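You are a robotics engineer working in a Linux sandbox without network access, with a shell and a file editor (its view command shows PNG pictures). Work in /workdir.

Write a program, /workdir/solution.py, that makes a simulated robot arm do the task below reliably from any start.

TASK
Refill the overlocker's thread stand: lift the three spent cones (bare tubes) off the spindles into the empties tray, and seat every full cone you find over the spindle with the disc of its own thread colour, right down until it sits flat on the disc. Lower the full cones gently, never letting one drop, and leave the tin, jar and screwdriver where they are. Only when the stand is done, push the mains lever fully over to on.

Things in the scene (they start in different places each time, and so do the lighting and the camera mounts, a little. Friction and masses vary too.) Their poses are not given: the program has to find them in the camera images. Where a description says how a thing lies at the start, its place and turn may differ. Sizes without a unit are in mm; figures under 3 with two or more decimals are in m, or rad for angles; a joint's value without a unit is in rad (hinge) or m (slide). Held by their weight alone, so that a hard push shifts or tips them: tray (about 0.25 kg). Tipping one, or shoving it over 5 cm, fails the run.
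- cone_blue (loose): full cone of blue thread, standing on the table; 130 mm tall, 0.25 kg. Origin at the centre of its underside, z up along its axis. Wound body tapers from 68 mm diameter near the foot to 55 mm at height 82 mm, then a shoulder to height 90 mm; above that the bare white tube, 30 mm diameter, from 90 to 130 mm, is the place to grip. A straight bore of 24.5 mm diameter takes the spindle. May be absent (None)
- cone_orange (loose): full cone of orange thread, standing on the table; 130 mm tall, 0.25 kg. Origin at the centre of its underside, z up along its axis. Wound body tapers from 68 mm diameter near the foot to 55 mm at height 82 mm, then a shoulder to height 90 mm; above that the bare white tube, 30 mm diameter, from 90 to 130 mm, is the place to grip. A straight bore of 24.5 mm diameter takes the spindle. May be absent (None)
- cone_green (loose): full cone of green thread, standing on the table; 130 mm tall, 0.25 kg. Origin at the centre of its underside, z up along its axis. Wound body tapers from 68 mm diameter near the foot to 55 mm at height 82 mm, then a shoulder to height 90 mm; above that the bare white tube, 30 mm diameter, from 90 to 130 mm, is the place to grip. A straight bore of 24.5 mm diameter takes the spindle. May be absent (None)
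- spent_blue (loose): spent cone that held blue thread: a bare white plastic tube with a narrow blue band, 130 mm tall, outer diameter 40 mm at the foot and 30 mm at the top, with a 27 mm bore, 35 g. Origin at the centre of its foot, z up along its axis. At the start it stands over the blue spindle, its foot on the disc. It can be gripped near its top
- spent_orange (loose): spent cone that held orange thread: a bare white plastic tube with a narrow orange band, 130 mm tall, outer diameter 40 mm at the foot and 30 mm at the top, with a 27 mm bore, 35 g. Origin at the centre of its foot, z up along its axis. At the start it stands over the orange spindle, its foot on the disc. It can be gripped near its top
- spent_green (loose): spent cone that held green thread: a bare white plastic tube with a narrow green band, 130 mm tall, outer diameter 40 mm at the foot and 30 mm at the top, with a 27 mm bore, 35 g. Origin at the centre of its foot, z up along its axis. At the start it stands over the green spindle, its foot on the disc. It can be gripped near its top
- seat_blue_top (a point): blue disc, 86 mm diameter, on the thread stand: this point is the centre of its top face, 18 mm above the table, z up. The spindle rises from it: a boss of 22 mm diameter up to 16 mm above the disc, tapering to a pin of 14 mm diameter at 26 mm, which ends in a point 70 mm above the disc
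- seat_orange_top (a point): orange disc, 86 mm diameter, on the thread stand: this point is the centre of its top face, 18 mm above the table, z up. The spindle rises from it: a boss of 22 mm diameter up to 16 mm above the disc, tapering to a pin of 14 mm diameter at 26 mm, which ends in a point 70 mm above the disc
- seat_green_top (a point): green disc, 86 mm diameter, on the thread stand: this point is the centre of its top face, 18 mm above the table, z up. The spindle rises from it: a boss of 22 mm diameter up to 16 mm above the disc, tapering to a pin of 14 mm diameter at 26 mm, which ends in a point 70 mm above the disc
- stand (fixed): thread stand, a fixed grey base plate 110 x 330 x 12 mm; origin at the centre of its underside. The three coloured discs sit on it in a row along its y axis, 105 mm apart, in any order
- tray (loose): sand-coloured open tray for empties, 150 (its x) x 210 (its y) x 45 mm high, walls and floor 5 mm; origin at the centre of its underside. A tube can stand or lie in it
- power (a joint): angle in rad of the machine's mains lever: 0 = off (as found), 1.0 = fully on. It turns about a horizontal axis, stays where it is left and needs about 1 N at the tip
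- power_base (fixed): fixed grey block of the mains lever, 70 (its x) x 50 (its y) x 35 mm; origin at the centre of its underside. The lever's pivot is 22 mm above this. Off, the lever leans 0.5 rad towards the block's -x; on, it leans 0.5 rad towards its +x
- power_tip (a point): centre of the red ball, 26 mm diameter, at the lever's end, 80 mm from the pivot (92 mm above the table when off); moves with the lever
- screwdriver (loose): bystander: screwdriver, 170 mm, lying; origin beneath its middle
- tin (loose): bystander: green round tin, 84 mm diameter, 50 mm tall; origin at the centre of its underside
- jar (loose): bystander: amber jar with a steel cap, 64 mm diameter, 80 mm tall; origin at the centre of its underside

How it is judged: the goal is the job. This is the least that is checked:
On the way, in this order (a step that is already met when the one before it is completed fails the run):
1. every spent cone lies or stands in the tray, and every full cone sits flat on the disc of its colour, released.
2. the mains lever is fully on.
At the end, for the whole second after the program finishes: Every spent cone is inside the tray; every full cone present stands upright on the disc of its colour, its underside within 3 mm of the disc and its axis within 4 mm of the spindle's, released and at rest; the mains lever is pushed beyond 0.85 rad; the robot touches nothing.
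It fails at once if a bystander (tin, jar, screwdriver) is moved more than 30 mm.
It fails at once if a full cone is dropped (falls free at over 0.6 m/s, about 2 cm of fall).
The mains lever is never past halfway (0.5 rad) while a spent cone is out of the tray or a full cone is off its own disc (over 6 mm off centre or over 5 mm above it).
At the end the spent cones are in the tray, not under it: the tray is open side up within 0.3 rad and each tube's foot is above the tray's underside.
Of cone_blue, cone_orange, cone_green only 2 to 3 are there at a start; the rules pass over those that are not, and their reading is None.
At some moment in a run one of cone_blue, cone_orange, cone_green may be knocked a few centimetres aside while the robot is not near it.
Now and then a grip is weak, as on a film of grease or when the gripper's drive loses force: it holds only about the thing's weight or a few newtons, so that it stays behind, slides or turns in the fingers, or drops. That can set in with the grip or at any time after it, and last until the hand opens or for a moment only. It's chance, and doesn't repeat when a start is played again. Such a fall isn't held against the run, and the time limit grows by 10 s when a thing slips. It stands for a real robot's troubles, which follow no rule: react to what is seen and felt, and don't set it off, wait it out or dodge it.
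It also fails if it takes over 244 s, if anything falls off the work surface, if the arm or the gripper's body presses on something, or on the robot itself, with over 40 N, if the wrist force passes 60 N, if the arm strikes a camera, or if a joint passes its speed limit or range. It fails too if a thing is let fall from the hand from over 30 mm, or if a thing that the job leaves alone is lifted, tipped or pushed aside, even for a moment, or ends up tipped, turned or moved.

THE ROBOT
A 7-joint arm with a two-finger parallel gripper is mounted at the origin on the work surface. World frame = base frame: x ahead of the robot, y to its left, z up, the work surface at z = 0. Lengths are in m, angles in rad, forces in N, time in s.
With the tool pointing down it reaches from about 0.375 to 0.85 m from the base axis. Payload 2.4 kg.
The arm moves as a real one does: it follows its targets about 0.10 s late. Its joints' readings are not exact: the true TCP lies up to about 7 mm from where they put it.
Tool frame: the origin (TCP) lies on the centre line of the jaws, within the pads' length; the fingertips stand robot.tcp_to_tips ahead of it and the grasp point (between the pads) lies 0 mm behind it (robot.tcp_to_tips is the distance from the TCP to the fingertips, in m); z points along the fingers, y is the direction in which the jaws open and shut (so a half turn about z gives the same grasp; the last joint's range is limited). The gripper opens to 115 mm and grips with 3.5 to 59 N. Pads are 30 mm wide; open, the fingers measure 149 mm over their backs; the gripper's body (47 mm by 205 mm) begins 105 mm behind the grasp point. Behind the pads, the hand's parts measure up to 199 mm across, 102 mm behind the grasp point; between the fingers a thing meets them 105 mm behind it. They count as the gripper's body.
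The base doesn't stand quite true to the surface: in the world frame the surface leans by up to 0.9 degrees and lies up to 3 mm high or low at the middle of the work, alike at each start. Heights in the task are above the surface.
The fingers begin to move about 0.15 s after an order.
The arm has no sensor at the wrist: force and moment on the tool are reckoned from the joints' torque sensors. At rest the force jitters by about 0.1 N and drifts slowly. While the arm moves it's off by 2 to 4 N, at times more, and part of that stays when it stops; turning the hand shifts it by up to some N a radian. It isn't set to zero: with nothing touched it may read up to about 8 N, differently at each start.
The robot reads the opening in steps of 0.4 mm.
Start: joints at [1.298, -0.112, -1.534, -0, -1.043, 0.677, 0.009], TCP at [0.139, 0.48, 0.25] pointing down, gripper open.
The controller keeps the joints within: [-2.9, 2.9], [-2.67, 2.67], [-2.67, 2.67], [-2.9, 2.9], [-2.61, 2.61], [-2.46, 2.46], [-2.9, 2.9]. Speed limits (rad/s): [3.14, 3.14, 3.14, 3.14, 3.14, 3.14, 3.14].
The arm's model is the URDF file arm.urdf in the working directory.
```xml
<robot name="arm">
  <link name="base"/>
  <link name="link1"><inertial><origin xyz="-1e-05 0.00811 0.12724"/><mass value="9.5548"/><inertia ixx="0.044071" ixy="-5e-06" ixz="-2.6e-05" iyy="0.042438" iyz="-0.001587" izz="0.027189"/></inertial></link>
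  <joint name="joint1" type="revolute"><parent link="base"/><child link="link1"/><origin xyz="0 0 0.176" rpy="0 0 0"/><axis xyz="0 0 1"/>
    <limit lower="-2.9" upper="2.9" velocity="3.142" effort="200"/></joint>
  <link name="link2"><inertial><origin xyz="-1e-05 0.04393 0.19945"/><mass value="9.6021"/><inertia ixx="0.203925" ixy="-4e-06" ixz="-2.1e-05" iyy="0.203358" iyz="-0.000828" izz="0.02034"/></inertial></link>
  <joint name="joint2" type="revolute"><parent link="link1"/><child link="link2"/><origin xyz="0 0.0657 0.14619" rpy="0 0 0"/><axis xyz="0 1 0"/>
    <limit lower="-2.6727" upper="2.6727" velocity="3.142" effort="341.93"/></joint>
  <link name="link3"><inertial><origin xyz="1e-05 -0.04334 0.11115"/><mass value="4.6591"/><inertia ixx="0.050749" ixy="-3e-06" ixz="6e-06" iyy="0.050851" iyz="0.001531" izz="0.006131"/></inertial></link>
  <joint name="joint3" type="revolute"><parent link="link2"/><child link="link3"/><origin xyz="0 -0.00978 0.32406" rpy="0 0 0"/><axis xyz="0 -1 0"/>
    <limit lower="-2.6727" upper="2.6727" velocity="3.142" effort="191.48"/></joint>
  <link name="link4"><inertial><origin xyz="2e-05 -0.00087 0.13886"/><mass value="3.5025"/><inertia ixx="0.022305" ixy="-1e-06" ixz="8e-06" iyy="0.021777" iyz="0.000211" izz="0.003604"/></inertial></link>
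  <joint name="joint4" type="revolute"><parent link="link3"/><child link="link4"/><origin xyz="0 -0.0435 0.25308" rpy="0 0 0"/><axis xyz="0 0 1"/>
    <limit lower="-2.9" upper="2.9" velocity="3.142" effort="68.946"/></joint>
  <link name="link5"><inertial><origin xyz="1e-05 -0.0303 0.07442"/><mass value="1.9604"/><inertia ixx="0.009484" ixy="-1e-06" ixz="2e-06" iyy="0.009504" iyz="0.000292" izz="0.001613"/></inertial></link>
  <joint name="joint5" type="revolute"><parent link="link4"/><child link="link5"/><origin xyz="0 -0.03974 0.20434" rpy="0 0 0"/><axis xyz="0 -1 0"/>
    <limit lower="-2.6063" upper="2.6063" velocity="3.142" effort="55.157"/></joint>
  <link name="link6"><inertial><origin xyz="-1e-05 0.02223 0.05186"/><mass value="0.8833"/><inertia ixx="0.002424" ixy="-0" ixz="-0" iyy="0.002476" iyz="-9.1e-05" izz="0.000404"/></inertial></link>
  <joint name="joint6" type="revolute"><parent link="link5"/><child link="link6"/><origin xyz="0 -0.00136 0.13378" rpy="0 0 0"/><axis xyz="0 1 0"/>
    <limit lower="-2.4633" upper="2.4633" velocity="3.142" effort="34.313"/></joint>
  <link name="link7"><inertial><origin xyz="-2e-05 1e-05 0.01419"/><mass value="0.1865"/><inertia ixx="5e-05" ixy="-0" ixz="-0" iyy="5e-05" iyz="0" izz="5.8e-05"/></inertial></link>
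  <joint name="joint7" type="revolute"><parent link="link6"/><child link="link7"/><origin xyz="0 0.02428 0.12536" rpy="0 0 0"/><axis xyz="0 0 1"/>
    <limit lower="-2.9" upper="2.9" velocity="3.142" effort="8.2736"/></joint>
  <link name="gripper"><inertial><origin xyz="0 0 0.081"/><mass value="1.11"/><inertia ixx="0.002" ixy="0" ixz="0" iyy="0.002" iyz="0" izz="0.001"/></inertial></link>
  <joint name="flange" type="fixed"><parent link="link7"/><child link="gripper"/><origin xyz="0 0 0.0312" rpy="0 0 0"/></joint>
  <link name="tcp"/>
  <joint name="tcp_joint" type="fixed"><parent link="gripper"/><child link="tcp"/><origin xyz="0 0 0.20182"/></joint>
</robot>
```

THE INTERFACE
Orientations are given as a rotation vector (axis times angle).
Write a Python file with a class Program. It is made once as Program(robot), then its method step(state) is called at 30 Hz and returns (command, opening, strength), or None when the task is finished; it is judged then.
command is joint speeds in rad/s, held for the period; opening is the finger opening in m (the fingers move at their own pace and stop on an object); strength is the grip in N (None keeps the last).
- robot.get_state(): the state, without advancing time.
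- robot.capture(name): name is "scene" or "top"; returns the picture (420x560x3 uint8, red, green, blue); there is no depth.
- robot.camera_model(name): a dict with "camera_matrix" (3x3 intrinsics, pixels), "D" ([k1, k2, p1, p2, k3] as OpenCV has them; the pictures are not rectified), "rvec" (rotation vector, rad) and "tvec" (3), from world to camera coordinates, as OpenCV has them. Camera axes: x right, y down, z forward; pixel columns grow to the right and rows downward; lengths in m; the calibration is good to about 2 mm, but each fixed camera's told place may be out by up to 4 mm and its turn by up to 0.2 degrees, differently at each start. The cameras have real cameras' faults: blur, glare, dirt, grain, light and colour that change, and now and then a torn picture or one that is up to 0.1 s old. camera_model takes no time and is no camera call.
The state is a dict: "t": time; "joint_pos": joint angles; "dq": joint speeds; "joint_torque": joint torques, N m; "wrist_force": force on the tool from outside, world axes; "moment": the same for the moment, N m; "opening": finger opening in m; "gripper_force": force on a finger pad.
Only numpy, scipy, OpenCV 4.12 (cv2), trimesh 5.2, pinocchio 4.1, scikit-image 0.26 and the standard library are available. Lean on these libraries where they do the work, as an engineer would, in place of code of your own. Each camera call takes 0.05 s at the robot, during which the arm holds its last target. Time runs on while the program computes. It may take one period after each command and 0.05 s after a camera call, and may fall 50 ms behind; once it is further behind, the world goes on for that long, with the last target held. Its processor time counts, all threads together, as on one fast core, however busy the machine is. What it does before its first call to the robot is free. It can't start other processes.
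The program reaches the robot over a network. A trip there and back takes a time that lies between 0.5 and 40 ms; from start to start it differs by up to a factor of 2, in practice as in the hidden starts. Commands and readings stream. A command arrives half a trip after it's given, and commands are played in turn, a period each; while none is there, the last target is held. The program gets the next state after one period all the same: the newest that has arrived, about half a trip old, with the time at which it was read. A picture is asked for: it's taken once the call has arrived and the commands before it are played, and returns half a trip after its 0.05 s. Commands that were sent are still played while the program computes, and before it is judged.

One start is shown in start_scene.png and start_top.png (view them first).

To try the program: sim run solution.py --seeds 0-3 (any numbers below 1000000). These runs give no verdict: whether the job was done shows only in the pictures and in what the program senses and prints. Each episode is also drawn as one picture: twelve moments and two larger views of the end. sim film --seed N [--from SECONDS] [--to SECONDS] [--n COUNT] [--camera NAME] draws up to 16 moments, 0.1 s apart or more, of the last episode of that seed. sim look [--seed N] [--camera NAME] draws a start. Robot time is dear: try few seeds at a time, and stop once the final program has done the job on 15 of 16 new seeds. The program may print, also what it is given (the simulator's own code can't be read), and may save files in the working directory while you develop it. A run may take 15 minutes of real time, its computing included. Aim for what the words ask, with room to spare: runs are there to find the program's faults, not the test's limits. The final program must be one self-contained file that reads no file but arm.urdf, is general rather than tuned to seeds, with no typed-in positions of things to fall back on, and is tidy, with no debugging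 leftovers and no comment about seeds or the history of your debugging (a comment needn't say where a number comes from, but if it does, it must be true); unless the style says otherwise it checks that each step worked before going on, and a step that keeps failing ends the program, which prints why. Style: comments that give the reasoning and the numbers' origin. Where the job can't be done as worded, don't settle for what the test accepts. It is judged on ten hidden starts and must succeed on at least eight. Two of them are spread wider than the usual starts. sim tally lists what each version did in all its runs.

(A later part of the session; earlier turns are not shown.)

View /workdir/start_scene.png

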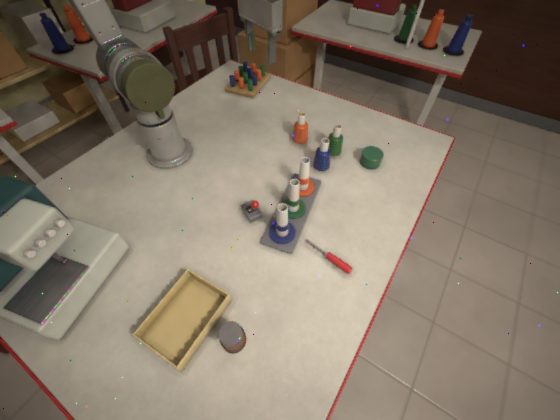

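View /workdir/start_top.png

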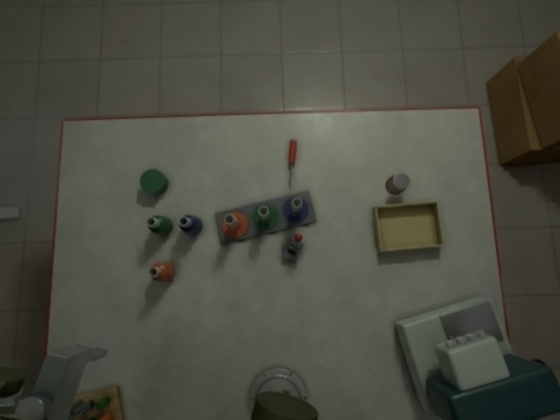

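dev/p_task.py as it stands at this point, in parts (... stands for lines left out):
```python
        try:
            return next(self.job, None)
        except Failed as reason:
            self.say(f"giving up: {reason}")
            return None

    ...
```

```bash
cd /workdir; cat > dev/p_vision.py <<'E'
"""Refill the overlocker's thread stand, then switch the machine on.

The cameras find things by comparing pictures with drawn models. Cameras and
arm each err by several millimetres, so touch ties the two together: the
fingertips feel the height of a tube and the place of a spindle. Things are
carried low and around whatever is on the table, so that a slip does little
harm, and whatever slips is looked for and picked up again.

Units are m, rad, N and s. The sizes of things and of the hand come from the
task description unless a comment says otherwise.
"""
import copy
import itertools
from collections import Counter, namedtuple
from dataclasses import dataclass, replace

import cv2
import numpy as np
import pinocchio as pin
from scipy.ndimage import distance_transform_edt, gaussian_filter1d, maximum_filter1d
from scipy.optimize import minimize
from skimage.graph import route_through_array

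# ---------------------------------------------------------------------------
# Models. A shape is a list of convex parts, (paint, points), drawn in order.
# ---------------------------------------------------------------------------

COLOURS = ("blue", "orange", "green")
SEATS = (-0.105, 0.0, 0.105)  # discs along the stand's y axis
DISC = 0.018                  # height of a disc's top face
SPINDLE = 0.070               # spindle above the disc
PIN = 0.014                   # diameter of the spindle's pin
TALL = 0.130                  # cones, full or spent
FLOOR = 0.005                 # the tray's floor

# Red, green and blue as a share of the bare table's, rounded from pictures.
PAINT = {
    "blue": (0.26, 0.28, 0.49), "orange": (0.85, 0.45, 0.33), "green": (0.27, 0.42, 0.30),
    "white": (0.82, 0.82, 0.81), "bore": (0.45, 0.45, 0.45), "grey": (0.48, 0.48, 0.50),
    "black": (0.22, 0.22, 0.22), "red": (0.73, 0.30, 0.30), "tin": (0.36, 0.55, 0.45),
    "wall": (0.63, 0.56, 0.41), "rim": (0.85, 0.78, 0.60), "floor": (0.89, 0.82, 0.63),
    "amber": (0.55, 0.45, 0.40), "steel": (0.80, 0.80, 0.85),
}


def turn(yaw):
    return pin.rpy.rpyToMatrix(0.0, 0.0, float(yaw))


def turns(count, span=2 * np.pi):
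    return (np.arange(count) - count // 2) * span / count


def lathe(*profile, at=(0, 0, 0)):
    """Points on rings, each given as (radius, height)."""
    a = turns(20)
    return np.vstack([np.c_[r * np.cos(a), r * np.sin(a), np.full(len(a), z)] for r, z in profile]) + at


def box(xs, ys, zs):
    return np.array(list(itertools.product(xs, ys, zs)), float)


def ball(radius, at):
    return lathe(*[(radius * np.cos(a), radius * np.sin(a)) for a in np.linspace(-1.3, 1.3, 7)], at=at)


def cone_shape(colour):
    return [(colour, lathe((.034, 0), (.034, .006), (.0275, .082), (.018, .090))),
            ("white", lathe((.015, .090), (.015, TALL))),
            ("bore", lathe((.012, TALL)))]


def tube_shape(colour):
    # The band's height, 25 to 45 mm, is read from pictures.
    return [("white", lathe((.020, 0), (.019, .025))),
            (colour, lathe((.019, .025), (.0185, .045))),
            ("white", lathe((.018, .045), (.015, TALL))),
            ("bore", lathe((.013, TALL)))]


def spindle_shape():
    return [("steel", lathe((.011, 0), (.011, .016), (.007, .026))),
            ("steel", lathe((.007, .026), (.007, .060), (0, SPINDLE)))]


def stand_shape(order, with_tubes):
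    parts = [("grey", box((-.055, .055), (-.165, .165), (0, .012)))]
    parts += [(colour, lathe((.043, .012), (.043, DISC), at=(0, y, 0))) for colour, y in zip(order, SEATS)]
    for colour, y in reversed(list(zip(order, SEATS))):  # the scene camera's far end first
        upright = tube_shape(colour) if with_tubes else spindle_shape()
        parts += [(paint, points + (0, y, DISC)) for paint, points in upright]
    return parts


def tray_shape():
    sides = [((-.075, -.070), (-.105, .105)), ((.070, .075), (-.105, .105)),
             ((-.075, .075), (-.105, -.100)), ((-.075, .075), (.100, .105))]
    return ([("floor", box((-.07, .07), (-.1, .1), (FLOOR,)))]
            + [("wall", box(x, y, (0, .045))) for x, y in sides]
            + [("rim", box(x, y, (.045,))) for x, y in sides])


def lever_tip(angle):
    return np.array([.080 * np.sin(angle - .5), 0, .022 + .080 * np.cos(angle - .5)])


def lever_shape(angle):
    # In pictures the block ends at the pivot's height, with a dark hub on top.
    tip = lever_tip(angle)
    return [("grey", box((-.035, .035), (-.025, .025), (0, .022))),
            ("black", box((-.007, .007), (-.015, .015), (.022, .032))),
            ("grey", np.vstack([ball(.004, tip), ball(.004, (tip[0] * .2, 0, .036))])),
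            ("red", ball(.013, tip))]


def tin_shape():
    return [("green", lathe((.042, 0), (.042, .050))), ("tin", lathe((.042, .050)))]


def jar_shape():
    return [("amber", lathe((.032, 0), (.032, .070))), ("steel", lathe((.032, .070), (.032, .080)))]


def screwdriver_shape():
    return [("grey", box((-.085, 0), (-.003, .003), (.008, .014))),
            ("red", np.vstack([ball(.012, (.010, 0, .012)), ball(.012, (.075, 0, .012))]))]


# `radius` is the foot's; `taper` is how far the axis dips when the thing lies on its side.
Kind = namedtuple("Kind", "name shape radius taper")
TUBE = Kind("spent cone", tube_shape, 0.020, 5 / 130)
CONE = Kind("full cone", cone_shape, 0.034, 6.5 / 76)


class Item(namedtuple("Item", "kind colour")):
    """One of the things to be moved."""

    def __str__(self):
        return f"{self.colour} {self.kind.name}"

    def laid(self, points):
        """Where points of the upright thing go when it lies along +x, its middle over the origin."""
        tipped = pin.rpy.rpyToMatrix(0.0, np.pi / 2 + self.kind.taper, 0.0)
        return np.asarray(points) @ tipped.T + (-TALL / 2, 0, self.kind.radius)

    def standing(self, position):
        return Thing(self.kind.shape(self.colour), np.r_[position, 0.0])

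    def lying(self, position, yaw):
        shape = [(paint, self.laid(points)) for paint, points in self.kind.shape(self.colour)]
        return Thing(shape, np.r_[position, yaw], has_yaw=True)


@dataclass(eq=False)
class Thing:
    """A shape at a pose (x, y, z, yaw), and how well the pictures agree with it."""
    shape: list
    pose: np.ndarray
    has_yaw: bool = False
    score: float = 0.0

    @property
    def xy(self):
        return self.pose[:2]

    def place(self, local):
        return np.asarray(local) @ turn(self.pose[3]).T + self.pose[:3]

    def local(self, points):
        return (np.asarray(points) - self.pose[:3]) @ turn(self.pose[3])

    def parts(self):
        rotation = turn(self.pose[3]).T
        return [(paint, points @ rotation + self.pose[:3]) for paint, points in self.shape]

    def points(self):
        return np.vstack([points for _, points in self.parts()])

    def moved(self, change):
        return replace(self, pose=self.pose + change)

    def distance(self, xy):
        """From a point on the table to the footprint; negative inside it."""
        footprint = cv2.convexHull(self.points()[:, :2].astype(np.float32))
        return -cv2.pointPolygonTest(footprint, (float(xy[0]), float(xy[1])), True)


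# ---------------------------------------------------------------------------
# Vision
# ---------------------------------------------------------------------------

REACH = (0.375, 0.85)                     # of the arm, hand pointing down
WORKSPACE = ((0.22, 0.94), (-0.68, 0.68))  # searched: the reach ahead of the base, and a little more
PIXEL = 0.0033                            # on the table in the top camera: 1.24 m / 373 px


def relative_to_table(picture):
    """Divide out the light: the bare table becomes (1, 1, 1) everywhere.

    Wide medians give a rough table. It is sharpened by averaging only the
    pixels that are about as grey and as bright as that.
    """
    picture = picture.astype(np.float32) + 2
    small = cv2.resize(picture, None, fx=.25, fy=.25, interpolation=cv2.INTER_AREA)
    light = small.mean(2, keepdims=True)
    tint = cv2.medianBlur(np.clip(128 * small / light, 0, 255).astype(np.uint8), 61) / np.float32(128)
    table = rough = tint * cv2.medianBlur(np.clip(light, 1, 255).astype(np.uint8), 31)[..., None]
    for _ in range(2):
        ratio = small / table
        light = ratio.mean(2)
        bare = (np.ptp(ratio, axis=2) < 0.09 * light) & (light > 0.72) & (light < 1.5)
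        weight = cv2.erode(bare.astype(np.float32), np.ones((3, 3), np.uint8))
        total, count = 0.0005 * rough, 0.0005
        for sigma, share in ((3, 1), (8, .05)):
            total = total + share * cv2.GaussianBlur(small * weight[..., None], (0, 0), sigma)
            count = count + share * cv2.GaussianBlur(weight, (0, 0), sigma)[..., None]
        table = total / count
    return picture / cv2.resize(table, picture.shape[1::-1])


def features(relative):
    """Brightness and two colour axes, all zero on bare table.

    Brightness counts for little, because shadows change it and leave the colour alone.
    """
    relative = np.minimum(np.asarray(relative, np.float32), 1.4)
    light = relative.mean(-1)
    r, g, b = np.moveaxis(relative, -1, 0) / (light + 0.35)
    return np.stack([0.3 * (light - 1), (r - g) / 2 ** .5, (r + g - 2 * b) / 6 ** .5], -1).astype(np.float32)


def correlation(a, b):
    if len(a) < 30:  # too few pixels to tell
        return 0.0
    a, b = a - a.mean(0), b - b.mean(0)
    return float((a * b).sum() / (np.linalg.norm(a) * np.linalg.norm(b) + 1e-6))


def swell(mask, radius):
    kernel = cv2.getStructuringElement(cv2.MORPH_ELLIPSE, (2 * radius + 1,) * 2)
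    return cv2.dilate(mask.astype(np.float32), kernel)


class View:
    """One camera's picture, and the means to compare drawn things with it.

    Things are drawn over `backdrop`, what the camera would see without them.
    """
    FINE = 4  # drawn this much finer than the picture, for fits to a fraction of a pixel

    def __init__(self, model, pictures, shift):
        self.K = np.array(model["camera_matrix"])
        self.R = cv2.Rodrigues(np.array(model["rvec"]))[0]
        self.centre = shift - self.R.T @ np.array(model["tvec"])
        picture = np.median(pictures, axis=0).astype(np.uint8)  # outvotes a torn picture
        self.features = features(relative_to_table(cv2.undistort(picture, self.K, np.array(model["D"]))))
        self.backdrop = np.zeros_like(self.features)

    def against(self, backdrop):
        view = copy.copy(self)
        view.backdrop = backdrop
        return view

    def project(self, points):
        p = (np.asarray(points) - self.centre) @ (self.K @ self.R).T
        return p[..., :2] / p[..., 2:]

    def ground(self, pixel, z):
        ray = self.R.T @ np.linalg.solve(self.K, [*pixel, 1.0])
        return (self.centre + ray * (z - self.centre[2]) / ray[2])[:2]

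    def window(self, thing, margin):
        """The rows and columns around a thing."""
        pixels = self.project(thing.points())
        size = self.features.shape[1::-1]
        lo = np.clip(np.floor(pixels.min(0)) - margin, 0, np.subtract(size, 2)).astype(int)
        hi = np.clip(np.ceil(pixels.max(0)) + margin + 1, lo + 2, size).astype(int)
        return slice(lo[1], hi[1]), slice(lo[0], hi[0])

    def render(self, thing, window):
        """The share of each pixel that each paint covers, and the paints' features."""
        rows, columns = window
        corner, size = (columns.start, rows.start), (columns.stop - columns.start, rows.stop - rows.start)
        names = list(dict.fromkeys(paint for paint, _ in thing.shape))
        label = np.zeros((size[1] * self.FINE, size[0] * self.FINE), np.uint8)
        for paint, points in thing.parts():
            pixels = ((self.project(points) - corner + .5) * self.FINE - .5) * 16
            cv2.fillConvexPoly(label, cv2.convexHull(pixels.astype(np.int32)), names.index(paint) + 1, shift=4)
        cover = np.dstack([cv2.resize((label == k + 1).astype(np.float32), size, interpolation=cv2.INTER_AREA)
                           for k in range(len(names))])
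        cover = cv2.GaussianBlur(cover, (5, 5), 0.8).reshape(size[1], size[0], -1)  # the lens's blur
        return cover, features([PAINT[name] for name in names])

    def seen(self, window):
        return self.features[window] - self.backdrop[window]

    def drawn(self, thing, window):
        """What the thing would add to the backdrop."""
        cover, paints = self.render(thing, window)
        return cover @ paints - cover.sum(2, keepdims=True) * self.backdrop[window]

    def outline(self, things):
        """The pixels that things cover, with two to spare."""
        mask = np.zeros(self.features.shape[:2], bool)
        for thing in things:
            window = self.window(thing, 2)
            mask[window] |= self.render(thing, window)[0].sum(2) > .15
        return swell(mask, 2)[..., None] > 0

    def patch(self, thing, others):
        """The pixels on and just around a thing that no other thing spoils."""
        window = self.window(thing, 5)
        own = self.render(thing, window)[0].sum(2) > .3
        mask = swell(own, 3) > 0
        for other in others:
            if all(a.start < b.stop and b.start < a.stop for a, b in zip(window, self.window(other, 1))):
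                taken = self.render(other, window)[0].sum(2) > .15
                in_front = np.linalg.norm(other.xy - self.centre[:2]) < np.linalg.norm(thing.xy - self.centre[:2])
                mask &= ~(taken if in_front else taken & ~own)
        return window, mask

    def likeness(self, thing, others=()):
        window, mask = self.patch(thing, others)
        return correlation(self.seen(window)[mask], self.drawn(thing, window)[mask])

    def misfit(self, thing, patch):
        """What is left unexplained when each part may take any colour, so that glare doesn't pull a fit."""
        window, mask = patch
        cover = self.render(thing, window)[0][mask]
        free = 1 - cover.sum(1, keepdims=True)
        seen, cover = self.features[window][mask] - free * self.backdrop[window][mask], np.c_[cover, free]
        paints = np.linalg.solve(cover.T @ cover + np.eye(cover.shape[1]), cover.T @ seen)
        return np.log(np.square(seen - cover @ paints).sum() + 1e-6)

    def slide(self, thing, reach, keep=1):
        """The best matches within `reach` of where the thing is put."""
        inner, outer = self.window(thing, 4), self.window(thing, 4 + int(reach / PIXEL))
        match = cv2.matchTemplate(self.seen(outer), self.drawn(thing, inner), cv2.TM_CCOEFF_NORMED)
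        middle = thing.place(thing.shape[0][1].mean(0))
        origin = self.project(middle) + (outer[1].start - inner[1].start, outer[0].start - inner[0].start)
        hits = []
        for _ in range(keep):
            _, score, _, where = cv2.minMaxLoc(match)
            shift = self.ground(origin + where, middle[2]) - middle[:2]
            hits.append(replace(thing.moved(np.r_[shift, 0, 0]), score=score))
            cv2.circle(match, where, 10, -1.0, -1)
        return hits


def rate(views, thing, others=()):
    return replace(thing, score=float(np.mean([view.likeness(thing, others) for view in views])))


def best_first(things):
    return sorted(things, key=lambda thing: -thing.score)


def refine(views, thing, others=()):
    """Fit a pose to the views. Two views also give the height, held loosely near its first guess."""
    size = np.ptp(thing.points()[:, :2], axis=0).max()
    units = np.diag([.001, .001, .001, .002 / size])[[True, True, len(views) > 1, thing.has_yaw]]
    height = thing.pose[2]

    def cost(change):
        trial = thing.moved(change @ units)
        misfit = sum(view.misfit(trial, patch) for view, patch in zip(views, patches))
        return misfit + 0.03 * ((trial.pose[2] - height) / .005) ** 2

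    for step in (4, 1.5):  # each unit moves the outline by about 1 mm
        patches = [view.patch(thing, others) for view in views]
        start = np.vstack([np.zeros(len(units)), step * np.eye(len(units))])
        options = dict(initial_simplex=start, xatol=.12 * step, fatol=np.inf, maxfev=80)
        thing = thing.moved(minimize(cost, start[0], method="Nelder-Mead", options=options).x @ units)
    return rate(views, thing, others)


def search(views, guesses, reach, others=(), tries=2, support=None):
    """Slide each guess over the top view, then fit the likeliest to all views; best first.

    `support` gives the height at which a thing would rest at a place.
    """
    top = views[0]
    distinct = []
    for hit in best_first(hit for guess in guesses for hit in top.slide(guess, reach, keep=2))[:100]:
        repeated = any(np.linalg.norm(hit.xy - seen.xy) < .025 for seen in distinct)
        inside = all(lo < value < hi for value, (lo, hi) in zip(hit.xy, WORKSPACE))
        if inside and not repeated and all(other.distance(hit.xy) > .008 for other in others):
            distinct.append(hit)
    rated = []
    for hit in distinct[:tries + 3]:
        if support:
            hit = hit.moved((0, 0, support(hit.xy) - hit.pose[2], 0))
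        nudges = (0, -.09, .09, -.18, .18) if hit.has_yaw else (0,)
        hit = best_first(top.slide(hit.moved((0, 0, 0, nudge)), .02)[0] for nudge in nudges)[0]
        rated.append(rate(views, hit, others))
    return best_first(refine(views, hit, others) for hit in best_first(rated)[:tries])


def search_table(views, shapes, yaws=(0,), tiles=(3, 6), others=(), tries=2):
    """Search the whole workspace. Tall, thin things need more tiles, as their look changes with their place."""
    centres = [np.linspace(lo, hi, 2 * n + 1)[1::2] for (lo, hi), n in zip(WORKSPACE, tiles)]
    reach = max((hi - lo) / n for (lo, hi), n in zip(WORKSPACE, tiles)) / 2 + 2 * PIXEL
    guesses = [Thing(shape, np.array([x, y, 0, yaw]), has_yaw=len(yaws) > 1)
               for shape, x, y, yaw in itertools.product(shapes, *centres, yaws)]
    return search(views, guesses, reach, others, tries)


def sort_out(views, shapes, others):
    """Give each name a place of its own, clearest first, so that the tin can't pass for a green cone."""
    hits = [(name, hit) for name, shape in shapes.items()
            for hit in search_table(views, [shape], others=others, tries=3)]
    found = {}
    while hits:
        winner, thing = max(hits, key=lambda pair: pair[1].score)
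        found[winner] = thing
        hits = [(name, rate(views, hit, [*others, *found.values()])) for name, hit in hits
                if name != winner and thing.distance(hit.xy) > .02]
    return found
E
cat > dev/p_task.py <<'E'


# ---------------------------------------------------------------------------
# Free space
# ---------------------------------------------------------------------------

class Relief:
    """The height of whatever stands on the table, on a grid."""
    CELL = 0.003
    CORNER = np.array([0.05, -0.85])
    SIZE = (334, 567)  # 1.0 m by 1.7 m

    def __init__(self, things, level):
        self.level = level
        self.height = np.zeros(self.SIZE, np.float32)
        parts = [points for thing in things for _, points in thing.parts()]
        for points in sorted(parts, key=lambda points: points[:, 2].max()):
            hull = cv2.convexHull(np.column_stack(self.cells(points)[::-1]).astype(np.int32))
            cv2.fillConvexPoly(self.height, hull, max(points[:, 2].max() - level, 0.001))
        self.xy = self.CORNER + self.CELL * np.moveaxis(np.indices(self.SIZE), 0, -1)
        radius = np.linalg.norm(self.xy, axis=2)
        self.out_of_reach = np.maximum(0, np.maximum(REACH[0] - radius, radius - REACH[1]))
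        self.room = self.CELL * distance_transform_edt(self.height == 0)
        self.padded = swell(self.height, 2)  # by 6 mm, for what the cameras may be out

    def cells(self, points):
        index = np.round((np.asarray(points)[..., :2] - self.CORNER) / self.CELL).astype(int)
        return tuple(np.clip(index, 0, np.subtract(self.SIZE, 1)).T)

    def route(self, start, goal, radius):
        """A smooth way for a carried thing, and the height of the tallest thing under it at each point.

        The way keeps to bare table where it can, with up to 45 mm to spare.
        """
        under = swell(self.height, round((radius + 0.014) / self.CELL))
        crowding = np.clip(1 - (self.room - radius) / 0.045, 0, 1)
        cost = 1 + 3 * crowding ** 2 + 5 * (under > 0) + 100 * under + 300 * self.out_of_reach
        cells, _ = route_through_array(cost, self.cells(start), self.cells(goal), geometric=True)
        way = np.vstack([start, self.xy[tuple(np.transpose(cells))], goal])
        way = gaussian_filter1d(np.pad(way, ((20, 20), (0, 0)), "edge"), 5, axis=0, mode="nearest")
        return way, maximum_filter1d(under[self.cells(way)], 3)

    def free_spot(self, near, room):
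        cost = np.linalg.norm(self.xy - near, axis=2) + 20 * (np.maximum(0, room - self.room) + self.out_of_reach)
        return self.xy[np.unravel_index(cost.argmin(), self.SIZE)]

    def lowest_tcp(self, xy, yaw, gap, tips):
        """How low the TCP can go with the hand open by `gap`.

        Fingers are 30 mm wide and (149 - 115) / 2 = 17 mm thick; the body, 47 by 205 mm, is 102 mm up.
        """
        across = gap / 2 + np.linspace(0, .017, 4)
        fingers = box(np.linspace(-.015, .015, 6), np.r_[across, -across], (-tips,))
        body = box(np.linspace(-.024, .024, 7), np.linspace(-.103, .103, 25), (.102,))
        hand = np.vstack([fingers, body]) @ turn(yaw).T + np.r_[xy, 0]
        return self.level + (self.padded[self.cells(hand)] - hand[:, 2]).max()


# ---------------------------------------------------------------------------
# The arm. Motions are generators that yield one command per period.
# ---------------------------------------------------------------------------

PERIOD = 1 / 30
START = np.array([1.298, -0.112, -1.534, 0.0, -1.043, 0.677, 0.009])
JOINT_SPEED = 2.3  # of the 3.14 rad/s allowed
TURN_SPEED = 1.8   # of the hand about its axis
# The arm lags 0.1 s and yields about 1 mm to 12 N (measured on the table), so
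# speed sets the force of a touch: under 20 N at CREEP, some 40 N at WARY.
CREEP, WARY = 0.015, 0.033
# A lateral push eases by 1 N for each 0.3 mm (measured on a spindle). With
# this gain, in m/s per N, giving way is slow enough for the lag not to make it ring.
GIVE = 0.0012
NOISE = 2.5  # what the force reading wanders by in slow motion


class Setback(Exception):
    """A step went wrong; look again and retry."""


class Failed(Exception):
    """The job can't go on."""


def jaw(yaw):
    """The direction in which the fingers open."""
    return np.array([np.sin(yaw), -np.cos(yaw), 0.0])


def neutral_yaw(xy):
    """The hand's yaw that has the last joint in the middle of its range."""
    return np.arctan2(xy[1], xy[0]) - np.pi


def handy_yaw(xy, yaw, period=np.pi):
    """Of the yaws that give the same grasp, the one nearest to neutral."""
    neutral = neutral_yaw(xy)
    return neutral + (yaw - neutral + period / 2) % period - period / 2


def quarter_turn(xy, yaw):
    return yaw - np.copysign(np.pi / 2, yaw - neutral_yaw(xy))


def give_way(push):
    """The sideways velocity with which to yield to a push."""
    size = np.linalg.norm(push[:2])
    return push[:2] / max(size, NOISE) * min(GIVE * max(size - NOISE, 0), CREEP)


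class Arm:
    """Moves the hand, always pointing down, by its pose (x, y, z, yaw)."""

    def __init__(self):
        self.model = pin.buildModelFromUrdf("arm.urdf")
        self.data = self.model.createData()
        self.frame = self.model.getFrameId("tcp")
        self.q = START.copy()  # the joints' target: the sum of all commands
        hand = self.fk(START)
        self.home = np.r_[hand.translation, handy_yaw(hand.translation, pin.rpy.matrixToRpy(hand.rotation)[2])]
        self.pose = self.home.copy()
        self.opening, self.strength = 0.06, 10.0
        self.holding = False
        self.state = None

    def fk(self, q):
        pin.framesForwardKinematics(self.model, self.data, q)
        return self.data.oMf[self.frame].copy()

    def ik(self, pose):
        """Damped least squares. The spare freedom keeps the arm near its start posture, elbow up."""
        rotation = pin.rpy.rpyToMatrix(np.pi, 0.0, float(pose[3]))
        q = self.q
        for _ in range(4):
            hand = self.fk(q)
            error = np.r_[pose[:3] - hand.translation, pin.log3(rotation @ hand.rotation.T)]
            J = pin.computeFrameJacobian(self.model, self.data, q, self.frame, pin.LOCAL_WORLD_ALIGNED)
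            inverse = J.T @ np.linalg.inv(J @ J.T + 1e-4 * np.eye(6))
            q = q + inverse @ error + 0.03 * (np.eye(7) - inverse @ J) @ ((START - q) * [0, 1, 1, 1, 1, 1, 0])
        return np.clip(q, self.model.lowerPositionLimit + 0.1, self.model.upperPositionLimit - 0.1)

    @property
    def tcp(self):
        return self.fk(np.array(self.state["joint_pos"])).translation

    @property
    def force(self):
        return np.array(self.state["wrist_force"])

    @property
    def gap(self):
        return self.state["opening"]

    def tick(self, pose=None):
        speed = np.zeros(7)
        if pose is not None:
            self.pose = np.array(pose, float)
            speed = (self.ik(self.pose) - self.q) / PERIOD
            speed /= max(1.0, np.abs(speed).max() / JOINT_SPEED)
        self.q = self.q + speed * PERIOD
        yield speed, self.opening, self.strength
        if self.holding and self.gap < 0.02:  # nothing that is carried is under 30 mm thick
            self.holding = False
            raise Setback("it slipped out of the fingers")

    def wait(self, seconds):
        """Stay put. Returns the force at rest, which serves as zero for the next touch."""
        forces = []
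        for _ in range(round(seconds / PERIOD)):
            yield from self.tick()
            forces.append(self.force)
        return np.mean(forces[-4:], axis=0)

    def follow(self, way, speed):
        """Run through poses with a smooth start and stop."""
        way = np.vstack([self.pose, way])
        steps = np.diff(way, axis=0)
        times = np.r_[0, np.cumsum(np.maximum(np.linalg.norm(steps[:, :3], axis=1) / speed,
                                              np.abs(steps[:, 3]) / TURN_SPEED) + 1e-9)]
        if times[-1] < 1e-3:
            return
        ramp = 0.3 + 0.6 * speed  # keeps the acceleration under 2 m/s^2
        pace = np.convolve(np.ones(int(times[-1] / PERIOD) + 1), np.hanning(round(ramp / PERIOD))[1:-1])
        for time in times[-1] * np.cumsum(pace) / pace.sum():
            yield from self.tick([np.interp(time, times, column) for column in way.T])
        for _ in range(30):  # catch up, should the joints' speed cap have held the arm back
            if np.abs(self.ik(self.pose) - self.q).max() < 1e-3:
                break
            yield from self.tick(self.pose)

    def move(self, xy=None, z=None, yaw=None, speed=0.3):
        goal = self.pose.copy()
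        for index, value in ((slice(0, 2), xy), (2, z), (3, yaw)):
            if value is not None:
                goal[index] = value
        yield from self.follow([goal], speed)

    def lower(self, z, speed, zero, press=5.0, give=False):
        """Go down to z, or until something pushes back with `press`; says whether it did."""
        last = round(0.2 / PERIOD)  # keep feeling while the arm catches up with its target
        while last:
            push = self.force - zero
            if push[2] > press:
                yield from self.tick(np.r_[self.pose[:2], max(self.pose[2], self.tcp[2]), self.pose[3]])
                return True
            drift = give_way(push) if give else np.zeros(2)
            last -= self.pose[2] <= z
            yield from self.tick(np.r_[self.pose[:2] + PERIOD * drift, max(z, self.pose[2] - PERIOD * speed), self.pose[3]])
        return False

    def open(self, width, speed=0.06):
        """Let go, slowly enough not to flick what was held."""
        self.holding = False
        self.opening = self.gap
        while self.opening < width:
            self.opening = min(width, self.opening + speed * PERIOD)
            yield from self.tick()
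        self.opening = width
        yield from self.fingers_at_rest()

    def close(self, strength, speed=0.06):
        """Close gently: the order runs just ahead of the fingers until they are stopped."""
        self.strength, self.opening = strength, min(self.opening, self.gap)
        while self.opening > max(0.0, self.gap - 0.018):
            self.opening = max(0.0, self.opening - speed * PERIOD)
            yield from self.tick()
        self.opening = 0.0
        yield from self.fingers_at_rest()

    def fingers_at_rest(self):
        gaps = []
        while len(gaps) < 7 or (np.ptp(gaps[-4:]) > .0005 and len(gaps) < 60):  # 7 periods outlast their 0.15 s delay
            yield from self.tick()
            gaps.append(self.gap)


# ---------------------------------------------------------------------------
# The job
# ---------------------------------------------------------------------------

TRAVEL = 0.20     # TCP height of the empty hand: its tips clear a seated cone (148 mm) by 40 mm
GRIP = 0.111      # TCP above the foot: the tips stay 10 mm above a full cone's shoulder
WIDE = 0.062      # opening around a 30 mm tube: allows for 16 mm of error
LOOSE = 0.050     # opening that frees a tube whose place is known
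DOUBT = 0.016     # how far a height may be out before it has been felt: arm 7, table 9 mm
SLIDE = 0.030     # how far a thing can slide down in the fingers before it is lost
SIDE = 0.030      # tubes stand this far from the tray's long axis, to leave room for a lying one
ATTEMPTS = 5      # for each thing
# Likeness in trial pictures: at least 0.45 for a full cone, at most 0.30 for the best look-alike.
PRESENT = 0.38


class Program:
    def __init__(self, robot):
        cv2.setNumThreads(1)
        self.robot = robot
        self.tips = robot.tcp_to_tips
        self.arm = Arm()
        self.shifts = {"top": np.zeros(3), "scene": np.zeros(3)}  # from each camera's world to the arm's
        self.order = None                            # the discs' colours along the stand
        self.stand = self.tray = self.lever = None
        self.bystanders = []
        self.items = {}                              # where each Item is believed to be
        self.lost = set()                            # Items that aren't where they were put
        self.settled = set()                         # full cones that were felt to sit on their discs
        self.backdrops = []                          # each camera's view without the Items
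        self.views = None                            # the last look, until the hand touches something
        self.job = self.run()

    def step(self, state):
        self.arm.state = state
        return next(self.job, None)

    def say(self, text):
        print(f"{self.robot.get_state()['t']:5.1f} s: {text}")

    # -- the plan -------------------------------------------------------------

    def run(self):
        try:
            self.survey()
            yield from self.persist("the stand's height", self.feel_height)
            tries = Counter()
            yield from self.work_through([TUBE], tries, confirm=False)
            yield from self.persist("the middle spindle", self.feel_spindle)
            yield from self.work_through([TUBE, CONE], tries, confirm=True)
            self.say("the stand is done")
            yield from self.persist("the mains lever", self.switch_on)
            self.say("the machine is on")
        except Failed as reason:
            self.say(f"giving up: {reason}")
            yield from self.arm.move(z=max(self.arm.pose[2], TRAVEL))

    def persist(self, name, action):
        for _ in range(ATTEMPTS):
            try:
                return (yield from action())
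            except Setback as reason:
                self.say(f"{name}: {reason}")
        raise Failed(f"{name} went wrong {ATTEMPTS} times")

    def work_through(self, kinds, tries, confirm):
        """Deal with things until all of these kinds are in place, as a fresh look confirms if asked."""
        while True:
            if confirm and self.views is None:
                yield from self.take_stock()
            pending = [item for item in self.items if item.kind in kinds and not self.in_place(item)]
            if not pending:
                return
            item = min(pending, key=lambda item: self.priority(item, tries))
            tries[item] += 1
            if tries[item] > ATTEMPTS:
                raise Failed(f"the {item} is still not in place after {ATTEMPTS} attempts")
            try:
                yield from self.deal_with(item)
            except Setback as reason:
                self.say(f"{item}: {reason}")
                self.lost.add(item)
                yield from self.take_stock()

    def priority(self, item, tries):
        """Tubes before cones, and then what stands nearest to its goal, which clears the way for the rest."""
        thing = self.items[item]
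        goal = self.tray.xy if item.kind is TUBE else self.stand.xy
        return item.kind is CONE, thing.has_yaw, tries[item] > 2, np.linalg.norm(thing.xy - goal)

    def deal_with(self, item):
        lying = self.items[item].has_yaw
        if item.kind is TUBE:
            return self.lay_in_tray(item) if lying else self.stand_in_tray(item)
        if lying:
            return self.set_upright(item)
        return self.confirm_seated(item) if self.on_seat(item) else self.fit_cone(item)

    # -- what is where --------------------------------------------------------

    @property
    def level(self):
        return self.stand.pose[2]

    def seat(self, colour):
        return self.stand.place((0, SEATS[self.order.index(colour)], DISC))

    def on_seat(self, item):
        # Within the bore's radius of the spindle, a standing cone must be over it.
        thing = self.items[item]
        return not thing.has_yaw and np.linalg.norm(thing.xy - self.seat(item.colour)[:2]) < 0.012

    def in_place(self, item):
        if item.kind is CONE:
            return item in self.settled and self.on_seat(item)
        inside = np.abs(self.tray.local(self.items[item].points())[:, :2]).max(0)
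        return bool((inside < (0.075 + 0.004, 0.105 + 0.004)).all())  # the outer walls, and the fit's error

    def support(self, xy):
        """The height of what a thing would rest on."""
        if self.stand.distance(xy) < 0:
            return self.level + DISC
        return self.tray.pose[2] + FLOOR if self.tray.distance(xy) < 0 else self.level

    def fixtures(self):
        return [self.stand, self.tray, self.lever, *self.bystanders]

    def items_but(self, *excluded):
        return [thing for item, thing in self.items.items() if item not in excluded]

    def relief(self, *excluded):
        return Relief(self.fixtures() + self.items_but(*excluded), self.level)

    def shift_world(self, change):
        """Move everything the cameras tell by what touch has shown them to be out."""
        for shift in self.shifts.values():
            shift += change
        for thing in self.fixtures() + self.items_but():
            thing.pose = thing.pose + np.r_[change, 0]

    # -- looking --------------------------------------------------------------

    def look(self, cameras=("top", "scene")):
        pictures = [[self.robot.capture(name) for name in cameras] for _ in range(3)]
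        return [View(self.robot.camera_model(name), shots, self.shifts[name])
                for name, shots in zip(cameras, zip(*pictures))]

    def park_and_look(self):
        """Look from the start pose, where the arm hides nothing from either camera."""
        arm = self.arm
        yield from arm.move(z=max(arm.pose[2], TRAVEL))
        yield from arm.follow([arm.home], speed=0.6)
        yield from arm.wait(0.2)
        return self.look()

    def survey(self):
        """Find everything, the large and distinct things first."""
        views = self.look()

        def clearest(name, hits):
            if not hits or hits[0].score < PRESENT:
                raise Failed(f"can't find the {name}")
            return hits[0]

        shapes = {order: stand_shape(order, with_tubes=True) for order in itertools.permutations(COLOURS)}
        rough = clearest("stand", search_table(views[:1], shapes.values(), turns(12, np.pi), (1, 1), tries=1))
        # The cameras' errors are independent: split their difference at the stand.
        poses = [refine([view], rough).pose for view in views]
        pose = np.mean(poses, axis=0)
        for name, view, own in zip(self.shifts, views, poses):
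            self.shifts[name] = (pose - own)[:3]
            view.centre += self.shifts[name]
        self.order = max(shapes, key=lambda order: rate(views, Thing(shapes[order], pose)).score)
        self.stand = Thing(stand_shape(self.order, with_tubes=False), pose)
        self.items = {Item(TUBE, c): Item(TUBE, c).standing(self.seat(c)) for c in self.order}

        known = [Thing(shapes[self.order], pose)]
        self.tray = clearest("tray", search_table(views, [tray_shape()], turns(8, np.pi), (1, 2), known, 1))
        known.append(self.tray)
        self.lever = clearest("lever", search_table(views, [lever_shape(0)], turns(14), (2, 4), known))
        known.append(self.lever)
        self.bystanders = search_table(views, [screwdriver_shape()], turns(16), (1, 1), known, 1)
        small = {"tin": tin_shape(), "jar": jar_shape(), **{c: cone_shape(c) for c in COLOURS}}
        found = sort_out(views, small, known + self.bystanders)
        self.bystanders += [found[name] for name in ("tin", "jar") if name in found]
        cones = [c for c in COLOURS if c in found and found[c].score > PRESENT]
        if len(cones) < 2:
            raise Failed(f"there are at least two full cones, but only {len(cones)} can be seen")
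        self.items.update({Item(CONE, c): found[c] for c in cones})
        self.say(f"discs: {', '.join(self.order)}; full cones: {', '.join(cones)}")

        for view in views:  # what the Items hide has to be drawn
            backdrop = np.zeros_like(view.features)
            for thing in self.fixtures():
                window = view.window(thing, 2)
                backdrop[window] += view.against(backdrop).drawn(thing, window)
            self.backdrops.append(backdrop)
        self.remember(views)

    def remember(self, views):
        self.views = views
        self.backdrops = [np.where(view.outline(self.items_but()), backdrop, view.features)
                          for view, backdrop in zip(views, self.backdrops)]

    def take_stock(self):
        """Check that each Item is where it should be, and find those that aren't."""
        for _ in range(3):
            views = yield from self.park_and_look()
            if self.update(views):
                self.remember(views)
                return
        raise Failed("can't find the " + " or the ".join(map(str, self.lost)))

    def update(self, views):
        views = [view.against(backdrop) for view, backdrop in zip(views, self.backdrops)]
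        for item, thing in self.items.items():
            if item in self.lost:
                continue
            others = self.items_but(item, *self.lost)
            if self.in_place(item) or item.kind is TUBE:
                seen = refine(views, thing, others)
                stayed = seen.score > PRESENT and np.linalg.norm(seen.xy - thing.xy) < 0.012
            else:  # a cone on the table may have been knocked aside by a few centimetres
                start = thing.moved((0, 0, self.support(thing.xy) - thing.pose[2], 0))
                seen = best_first([thing.moved(0), *search(views, [start], 0.09, others + self.bystanders, 1)][1:] or [replace(thing, score=0)])[0]
                stayed = seen.score > 0.55
            self.debug(f"{item} {seen.score:.2f} {((seen.pose - thing.pose) * 1e3).round(1)}")
            if not stayed:
                self.lost.add(item)
            elif not (item.kind is CONE and self.in_place(item)):
                self.items[item] = seen
        for item in sorted(self.lost, key=lambda item: item.kind is TUBE):
            self.find(item, views)
        return not self.lost

    def find(self, item, views):
        """Look for an Item, upright or on its side, within 0.36 m of where it was last."""
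        others = self.items_but(*self.lost)
        views = [view.against(np.where(view.outline(others), view.features, view.backdrop)) for view in views]
        last = self.items[item].xy
        places = [np.r_[last + offset, self.level] for offset in itertools.product((-.24, 0, .24), repeat=2)]
        places.append(self.tray.place((0, 0, FLOOR)))
        hits = [rate(views, item.standing(self.seat(colour)), others) for colour in COLOURS]
        for guesses in ([item.standing(p) for p in places], [item.lying(p, yaw) for p in places for yaw in turns(16)]):
            hits += search(views, guesses, 0.125, others + self.bystanders, 2, self.support)
        self.debug(f"find {item} " + " ".join(f"{h.score:.2f}{'L' if h.has_yaw else 'S'}{h.pose.round(3)}" for h in best_first(hits)[:4]))
        best = best_first(hits)[0]
        if best.score > 0.3:
            self.items[item] = best
            self.lost.remove(item)
            if not self.in_place(item):
                self.settled.discard(item)
            self.say(f"the {item} {'lies' if best.has_yaw else 'stands'} at {best.xy.round(3)}")

    def debug(self, text):
        pass

    def has_stayed(self, item, before):
        """Whether an Item looks as it did. With the hand over it, only the scene camera can tell."""
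        now, = self.look(["scene"])
        window, mask = before.patch(self.items[item], self.items_but(item))
        same = correlation(before.features[window][mask], now.features[window][mask])
        self.debug(f"same {same:.2f} {mask.sum()}")
        return mask.sum() < 100 or same > 0.7

    # -- feeling --------------------------------------------------------------

    def hover(self, xy, yaw, opening):
        arm = self.arm
        self.views = None
        if arm.pose[2] < TRAVEL:
            yield from arm.move(z=TRAVEL)
        arm.opening = opening
        yield from arm.move(xy, TRAVEL, yaw, speed=0.5)

    def feel_top(self, xy, height):
        """Touch the top of a cone with the closed fingers; returns its height."""
        arm = self.arm
        yield from self.hover(xy, neutral_yaw(xy), 0.0)
        yield from arm.move(z=height + self.tips + DOUBT)
        zero = yield from arm.wait(0.3)
        if not (yield from arm.lower(height + self.tips - DOUBT, CREEP, zero)):
            raise Setback("the fingers felt nothing")
        felt = arm.tcp[2] - self.tips
        yield from arm.move(z=arm.pose[2] + 0.012)
        return felt

    def feel_height(self):
        seat = self.seat(self.order[1])
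        top = yield from self.feel_top(seat[:2], seat[2] + TALL)
        self.debug(f"height {(top - seat[2] - TALL) * 1e3:.1f}")
        self.shift_world(np.array([0, 0, top - seat[2] - TALL]))

    def feel_spindle(self):
        """Pinch the middle spindle's pin twice, a quarter turn apart, to learn its place to about 1 mm.

        Off centre, one finger meets the pin first. The weak grip then stalls or pulls the hand
        over; the opening and the joints say how far off the pin is, the force says on which side.
        """
        arm = self.arm
        seat = self.seat(self.order[1])
        xy, relief = seat[:2], self.relief()
        height = seat[2] + 0.046  # the pads lie on the straight part of the pin
        yaw = self.crosswise_yaw(relief, xy, height, 0.046, neutral_yaw(xy) - np.pi / 4)
        yield from self.hover(xy, yaw, 0.046)
        yield from self.reach_down(height, seat[2] + SPINDLE)
        for yaw in (yaw, quarter_turn(xy, yaw)):
            yield from arm.move(xy, yaw=yaw)
            zero = yield from arm.wait(0.3)
            yield from arm.close(4.0)
            push = ((yield from arm.wait(0.15)) - zero) @ jaw(yaw)
            gap, axis = arm.gap, jaw(yaw)[:2]
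            xy = xy + axis * ((arm.tcp[:2] - xy) @ axis + np.copysign(max(gap - PIN, 0) / 2, push))
            self.debug(f"probe gap {gap * 1e3:.1f} push {push:.1f} {((xy - seat[:2]) * 1e3).round(1)}")
            yield from arm.open(0.046, speed=0.1)
            if gap < PIN - 0.002 or (gap > PIN + 0.002 and abs(push) < 1.5):
                raise Setback("the fingers didn't close on the pin")
        self.shift_world(np.r_[xy - seat[:2], 0])

    # -- handling -------------------------------------------------------------

    def crosswise_yaw(self, relief, xy, height, gap, wanted):
        """A yaw near the wanted one at which the hand is clear, as it also is a quarter turn on."""
        def in_the_way(yaw):
            lowest = max(relief.lowest_tcp(xy, y, gap, self.tips) for y in (yaw, yaw + np.pi / 2))
            return max(lowest + 0.004 - height, 0), abs(yaw - wanted)
        return min(wanted + turns(8, np.pi / 2), key=in_the_way)

    def reach_down(self, height, top):
        """Lower the open fingers around a thing, warily once they are near its top."""
        arm = self.arm
        yield from arm.move(z=max(height, top + self.tips + 0.008))
        zero = yield from arm.wait(0.2)
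        if (yield from arm.lower(height, WARY, zero, press=6)) and arm.tcp[2] > height + 0.010:
            raise Setback("a finger landed on something")
        return zero

    def grip(self, strength):
        yield from self.arm.close(strength)
        self.debug(f"grip {self.arm.gap * 1e3:.1f}")
        if not 0.025 < self.arm.gap < 0.045:  # tubes are 30 to 40 mm thick
            gap = self.arm.gap
            yield from self.arm.open(WIDE)
            raise Setback(f"the fingers closed to {gap * 1000:.0f} mm, which is no tube")

    def carry(self, item, goal, yaw, hang, radius, clearance):
        """Take what hangs `hang` below the TCP to `goal`, as low as the things on the way allow.

        It stays low until the last obstacle must be climbed, and moves at 0.2 m/s,
        so that if it slips it falls a short way, onto bare table, and tends to stay upright.
        """
        arm = self.arm
        way, under = self.relief(item).route(arm.pose[:2], goal, radius)
        yaws = np.linspace(arm.pose[3], yaw, len(way))
        climb = max(np.flatnonzero(under == 0), default=0) if under[-1] > under[0] else 0
        arm.holding, height = True, arm.pose[2]
        try:
            for leg in (slice(0, climb + 1), slice(climb, None)):
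                if len(way[leg]) > 1:
                    height = max(height, self.level + under[leg].max() + clearance + hang)
                    self.debug(f"leg {len(way[leg])} foot {(height - hang - self.level) * 1e3:.0f}")
                    yield from arm.move(z=height, speed=0.2)
                    yield from arm.follow(np.c_[way[leg], np.full(len(way[leg]), height), yaws[leg]], speed=0.2)
        finally:
            self.items[item] = item.standing(np.r_[arm.pose[:2], self.level])  # where to look, should it be lost

    def set_down(self, height, early, strength=None):
        """Lower what is held until it rests, which is expected at `height` but may be `early`, and let go."""
        arm = self.arm
        yield from arm.move(z=min(arm.pose[2], height + early), speed=0.2)
        zero = yield from arm.wait(0.25)
        touched = yield from arm.lower(height + 0.008, WARY, zero)
        touched = touched or (yield from arm.lower(height - 0.012, CREEP, zero))
        self.debug(f"set down {touched} {(arm.tcp[2] - height) * 1e3:.1f} gap {arm.gap * 1e3:.1f}")
        yield from arm.open(arm.gap + 0.018)

    # -- spent cones ----------------------------------------------------------

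    def tray_side(self):
        """The half of the tray, as the sign of its x, that is nearer the middle of the arm's reach."""
        return min((-1, 1), key=lambda s: abs(np.linalg.norm(self.tray.place((s * SIDE, 0, 0))[:2]) - np.mean(REACH)))

    def stand_in_tray(self, item):
        arm, tube = self.arm, self.items[item]
        # The ends of one side fill first, the far one before the near, so that no tube is carried
        # over another. 62 mm apart, tubes leave 18 mm to the end walls and 22 mm to each other.
        side = self.tray_side()
        far = np.sign(self.tray.local(self.stand.pose[:3])[1]) * -0.062
        spots = [self.tray.place((s * SIDE, y, FLOOR)) for s in (side, -side) for y in (far, -far, 0)]
        spot = max(spots, key=lambda p: min(0.035, *(other.distance(p) for other in self.items_but(item))))

        height, relief = tube.pose[2] + GRIP, self.relief(item)
        wanted = handy_yaw(tube.xy, self.tray.pose[3] + np.pi / 2)
        yaw = min(wanted + turns(8, np.pi), key=lambda y: (
            max(relief.lowest_tcp(tube.xy, y, WIDE, self.tips), height), abs(y - wanted)))
        yield from self.hover(tube.xy, handy_yaw(tube.xy, yaw), WIDE)
        yield from self.reach_down(height, tube.pose[2] + TALL)
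        yield from self.grip(12.0)  # ample for 0.35 N, and it slips before a jam could strain the wrist
        yield from self.carry(item, spot[:2], handy_yaw(spot, self.tray.pose[3] + np.pi / 2), GRIP, TUBE.radius, 0.025)
        yield from self.set_down(spot[2] + GRIP, SLIDE)
        self.items[item] = item.standing(spot)
        yield from arm.move(z=TRAVEL)

    def reach_around_lying(self, item, stations, gap):
        """Put the fingers around a lying Item at the first of the stations (heights up its axis) with room."""
        thing, relief = self.items[item], self.relief(item)
        yaw = handy_yaw(thing.xy, thing.pose[3])

        def grasp(station):
            point = thing.place(item.laid((0, 0, station)))
            lowest = relief.lowest_tcp(point[:2], yaw, gap, self.tips) + 0.003
            return max(lowest - point[2], 0), station, point

        short, station, point = min(map(grasp, stations), key=lambda g: round(g[0] / 0.004))
        self.debug(f"lying grasp short {short * 1e3:.0f} station {station}")
        if short > 0.014:  # the tips would no longer reach down to the axis
            raise Setback("it lies too close to something for the fingers to get around it")
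        yield from self.hover(point[:2], yaw, gap)
        yield from self.reach_down(point[2] + short, thing.points()[:, 2].max())
        return station

    def lay_in_tray(self, item):
        """Pick up a tube that has fallen over and lay it along the tray."""
        arm, tube = self.arm, self.items[item]
        station = yield from self.reach_around_lying(item, (.065, .05, .08, .035, .095, .02, .11), 0.058)
        yield from self.grip(20.0)
        hang = arm.pose[2] - tube.pose[2]
        held = np.array([station - TALL / 2, 0, 0])  # the TCP in the tube's frame
        twist = arm.pose[3] - tube.pose[3]
        relief = self.relief(item)

        def placing(x, y, yaw):
            laid = item.lying(self.tray.place((x, y, FLOOR)), self.tray.pose[3] + yaw)
            tcp = laid.place(held)
            axis = laid.place(np.outer(np.linspace(-.5, .5, 14) * TALL, (1, 0, 0)))
            under = swell(relief.height, 7)[relief.cells(axis)].max() + self.level + hang
            hand = relief.lowest_tcp(tcp[:2], laid.pose[3], arm.gap + 0.018, self.tips)
            return round(max(under, hand), 2), abs(x + self.tray_side() * .015) + abs(y), laid

        options = itertools.product(np.linspace(-.03, .03, 9), (0, -.015, .015), (np.pi / 2, -np.pi / 2))
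        lowest, _, laid = min((placing(*option) for option in options), key=lambda p: p[:2])
        tcp = laid.place(held)
        radius = abs(held[0]) + TALL / 2
        yield from self.carry(item, tcp[:2], handy_yaw(tcp, laid.pose[3] + twist, 2 * np.pi), hang, radius, 0.025)
        yield from self.set_down(laid.pose[2] + hang, 0.045)
        self.items[item] = laid
        yield from arm.move(z=TRAVEL)
        yield from self.take_stock()  # it may have rolled

    # -- full cones -----------------------------------------------------------

    def fit_cone(self, item):
        arm, cone, seat = self.arm, self.items[item], self.seat(item.colour)
        before, height = self.views[1], cone.pose[2] + GRIP
        yaw = self.crosswise_yaw(self.relief(item), cone.xy, height, WIDE, neutral_yaw(cone.xy) - np.pi / 4)
        yield from self.hover(cone.xy, quarter_turn(cone.xy, yaw), WIDE)
        yield from arm.wait(0.15)
        if not self.has_stayed(item, before):
            raise Setback("it has moved")
        # Jaws centre a thing only across their pads. Closing them twice, a quarter turn
        # apart, puts the cone on the hand's axis whatever the cameras' error.
        yield from self.reach_down(height, cone.pose[2] + TALL)
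        yield from self.grip(22.0)
        yield from arm.open(LOOSE + 0.004)
        yield from arm.move(yaw=yaw)
        yield from self.grip(22.0)  # ample for 2.5 N, and it slips before a jam could strain the wrist
        hang = arm.pose[2] - cone.pose[2]
        yield from self.carry(item, seat[:2], yaw, hang, CONE.radius, SLIDE + 0.008)

        # The bore leaves 5 mm around the pin and 1.25 mm around the boss, whose taper guides the
        # cone while the hand gives way. The cone may hang low, so the whole way down is felt.
        seated = seat[2] + hang
        yield from arm.move(z=seated + SPINDLE + SLIDE, speed=0.2)
        zero = yield from arm.wait(0.25)
        stopped = yield from arm.lower(seated + 0.008, WARY, zero, press=8, give=True)
        if stopped and arm.tcp[2] > seated + SLIDE + 0.010:
            self.say(f"{item}: it missed the spindle; setting it down to grip it afresh")
            yield from self.put_on_table(item, hang)
            return
        if stopped:  # caught on the boss, or down early: a lighter grip lets it align or slide
            arm.strength = 6.0
            yield from arm.wait(0.3)
        touched = yield from arm.lower(seated - 0.008, CREEP, zero, press=16 if stopped else 7, give=True)
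        above = arm.tcp[2] - seated
        self.debug(f"seat {stopped} {touched} {above * 1e3:.1f} xy {((arm.tcp - seat)[:2] * 1e3).round(1)} f {(arm.force - zero).round(1)}")
        yield from arm.open(LOOSE)
        self.items[item] = item.standing(seat)
        if touched and not stopped and above < 0.005:
            self.settled.add(item)
        yield from arm.move(z=TRAVEL)

    def confirm_seated(self, item):
        """Feel whether a cone that wasn't felt going home is right down."""
        seat = self.seat(item.colour)
        above = (yield from self.feel_top(seat[:2], seat[2] + TALL + 0.008)) - seat[2] - TALL
        self.debug(f"confirm {above * 1e3:.1f}")
        if above > 0.005:  # the table's lean accounts for 2 mm, the arm for about as much
            raise Setback(f"it stands {above * 1000:.0f} mm high")
        self.settled.add(item)

    def put_on_table(self, item, hang):
        arm = self.arm
        spot = self.relief(item).free_spot(arm.pose[:2], 0.09)
        yield from self.carry(item, spot, arm.pose[3], hang, CONE.radius + 0.02, SLIDE + 0.008)
        yield from self.set_down(self.level + hang, SLIDE + 0.008)
        yield from arm.move(z=TRAVEL)

    def set_upright(self, item):
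        """Raise a fallen cone like a pole.

        Held lightly by its tube it swivels between the pads, while the hand
        swings about the rim of its foot, which stays on the table.
        """
        arm, cone = self.arm, self.items[item]
        station = yield from self.reach_around_lying(item, (.114,), 0.056)
        yield from self.grip(5.0)
        arm.holding = True
        rim = item.laid((CONE.radius, 0, 0))
        spoke = cone.local(arm.pose[:3]) - rim
        angles = np.linspace(0, np.pi / 2 + CONE.taper, 30)
        arc = cone.place([rim + pin.rpy.rpyToMatrix(0.0, -a, 0.0) @ spoke for a in angles])
        yield from arm.follow(np.c_[arc, np.full(len(arc), arm.pose[3])][:-4], speed=0.08)
        yield from arm.move(arc[-1, :2], speed=0.05)
        self.items[item] = item.standing(np.r_[arc[-1, :2], cone.pose[2]])
        yield from self.set_down(arc[-1, 2], 0.03)
        yield from arm.move(z=TRAVEL)

    # -- the lever ------------------------------------------------------------

    def lever_angle(self, views):
        angles = np.arange(0, 1.11, 0.025)
        others = [self.stand, self.tray, *self.items_but()]
        scores = [rate(views, replace(self.lever, shape=lever_shape(a)), others).score for a in angles]
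        return angles[np.argmax(scores)]

    def switch_on(self):
        """Pinch the ball from the sides, where the cones are not in the way, and push it along its arc."""
        arm = self.arm
        start = self.lever_angle(self.views)
        tip = self.lever.place(lever_tip(start))
        yaw = handy_yaw(tip, self.lever.pose[3])
        yield from self.hover(tip[:2], yaw, 0.054)
        zero = yield from self.reach_down(tip[2], tip[2] + 0.013)
        yield from arm.close(6.0)  # enough for the 1 N it takes; at the stop the ball slides in the pads
        aside = 0.0
        for angle in np.arange(start, 1.1, 0.4 * PERIOD):  # 0.1 rad past the stop allows for 8 mm of error
            aside += PERIOD * give_way(((arm.force - zero) @ jaw(yaw)) * jaw(yaw)) @ jaw(yaw)[:2]
            yield from arm.tick(np.r_[self.lever.place(lever_tip(angle)) + aside * jaw(yaw), yaw])
        push = (yield from arm.wait(0.25)) - zero
        yield from arm.open(0.05)
        self.views = yield from self.park_and_look()
        angle = self.lever_angle(self.views)
        self.debug(f"lever {start:.2f} -> {angle:.2f} push {push.round(1)} aside {aside * 1e3:.1f}")
        if angle < 0.89:  # the cameras read it to about 0.07 rad
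            raise Setback(f"it stands at {angle:.2f} rad")
E
cat >> dev/p_log.py <<'E'
    def debug(self,t): self.say('   '+t)
E
cat > dev/mk.sh <<'E'
cd /workdir; cat dev/p_vision.py dev/p_task.py dev/p_log.py $1 > dev/try.py
E
sh dev/mk.sh; time sim run dev/try.py --seeds 2-5
```

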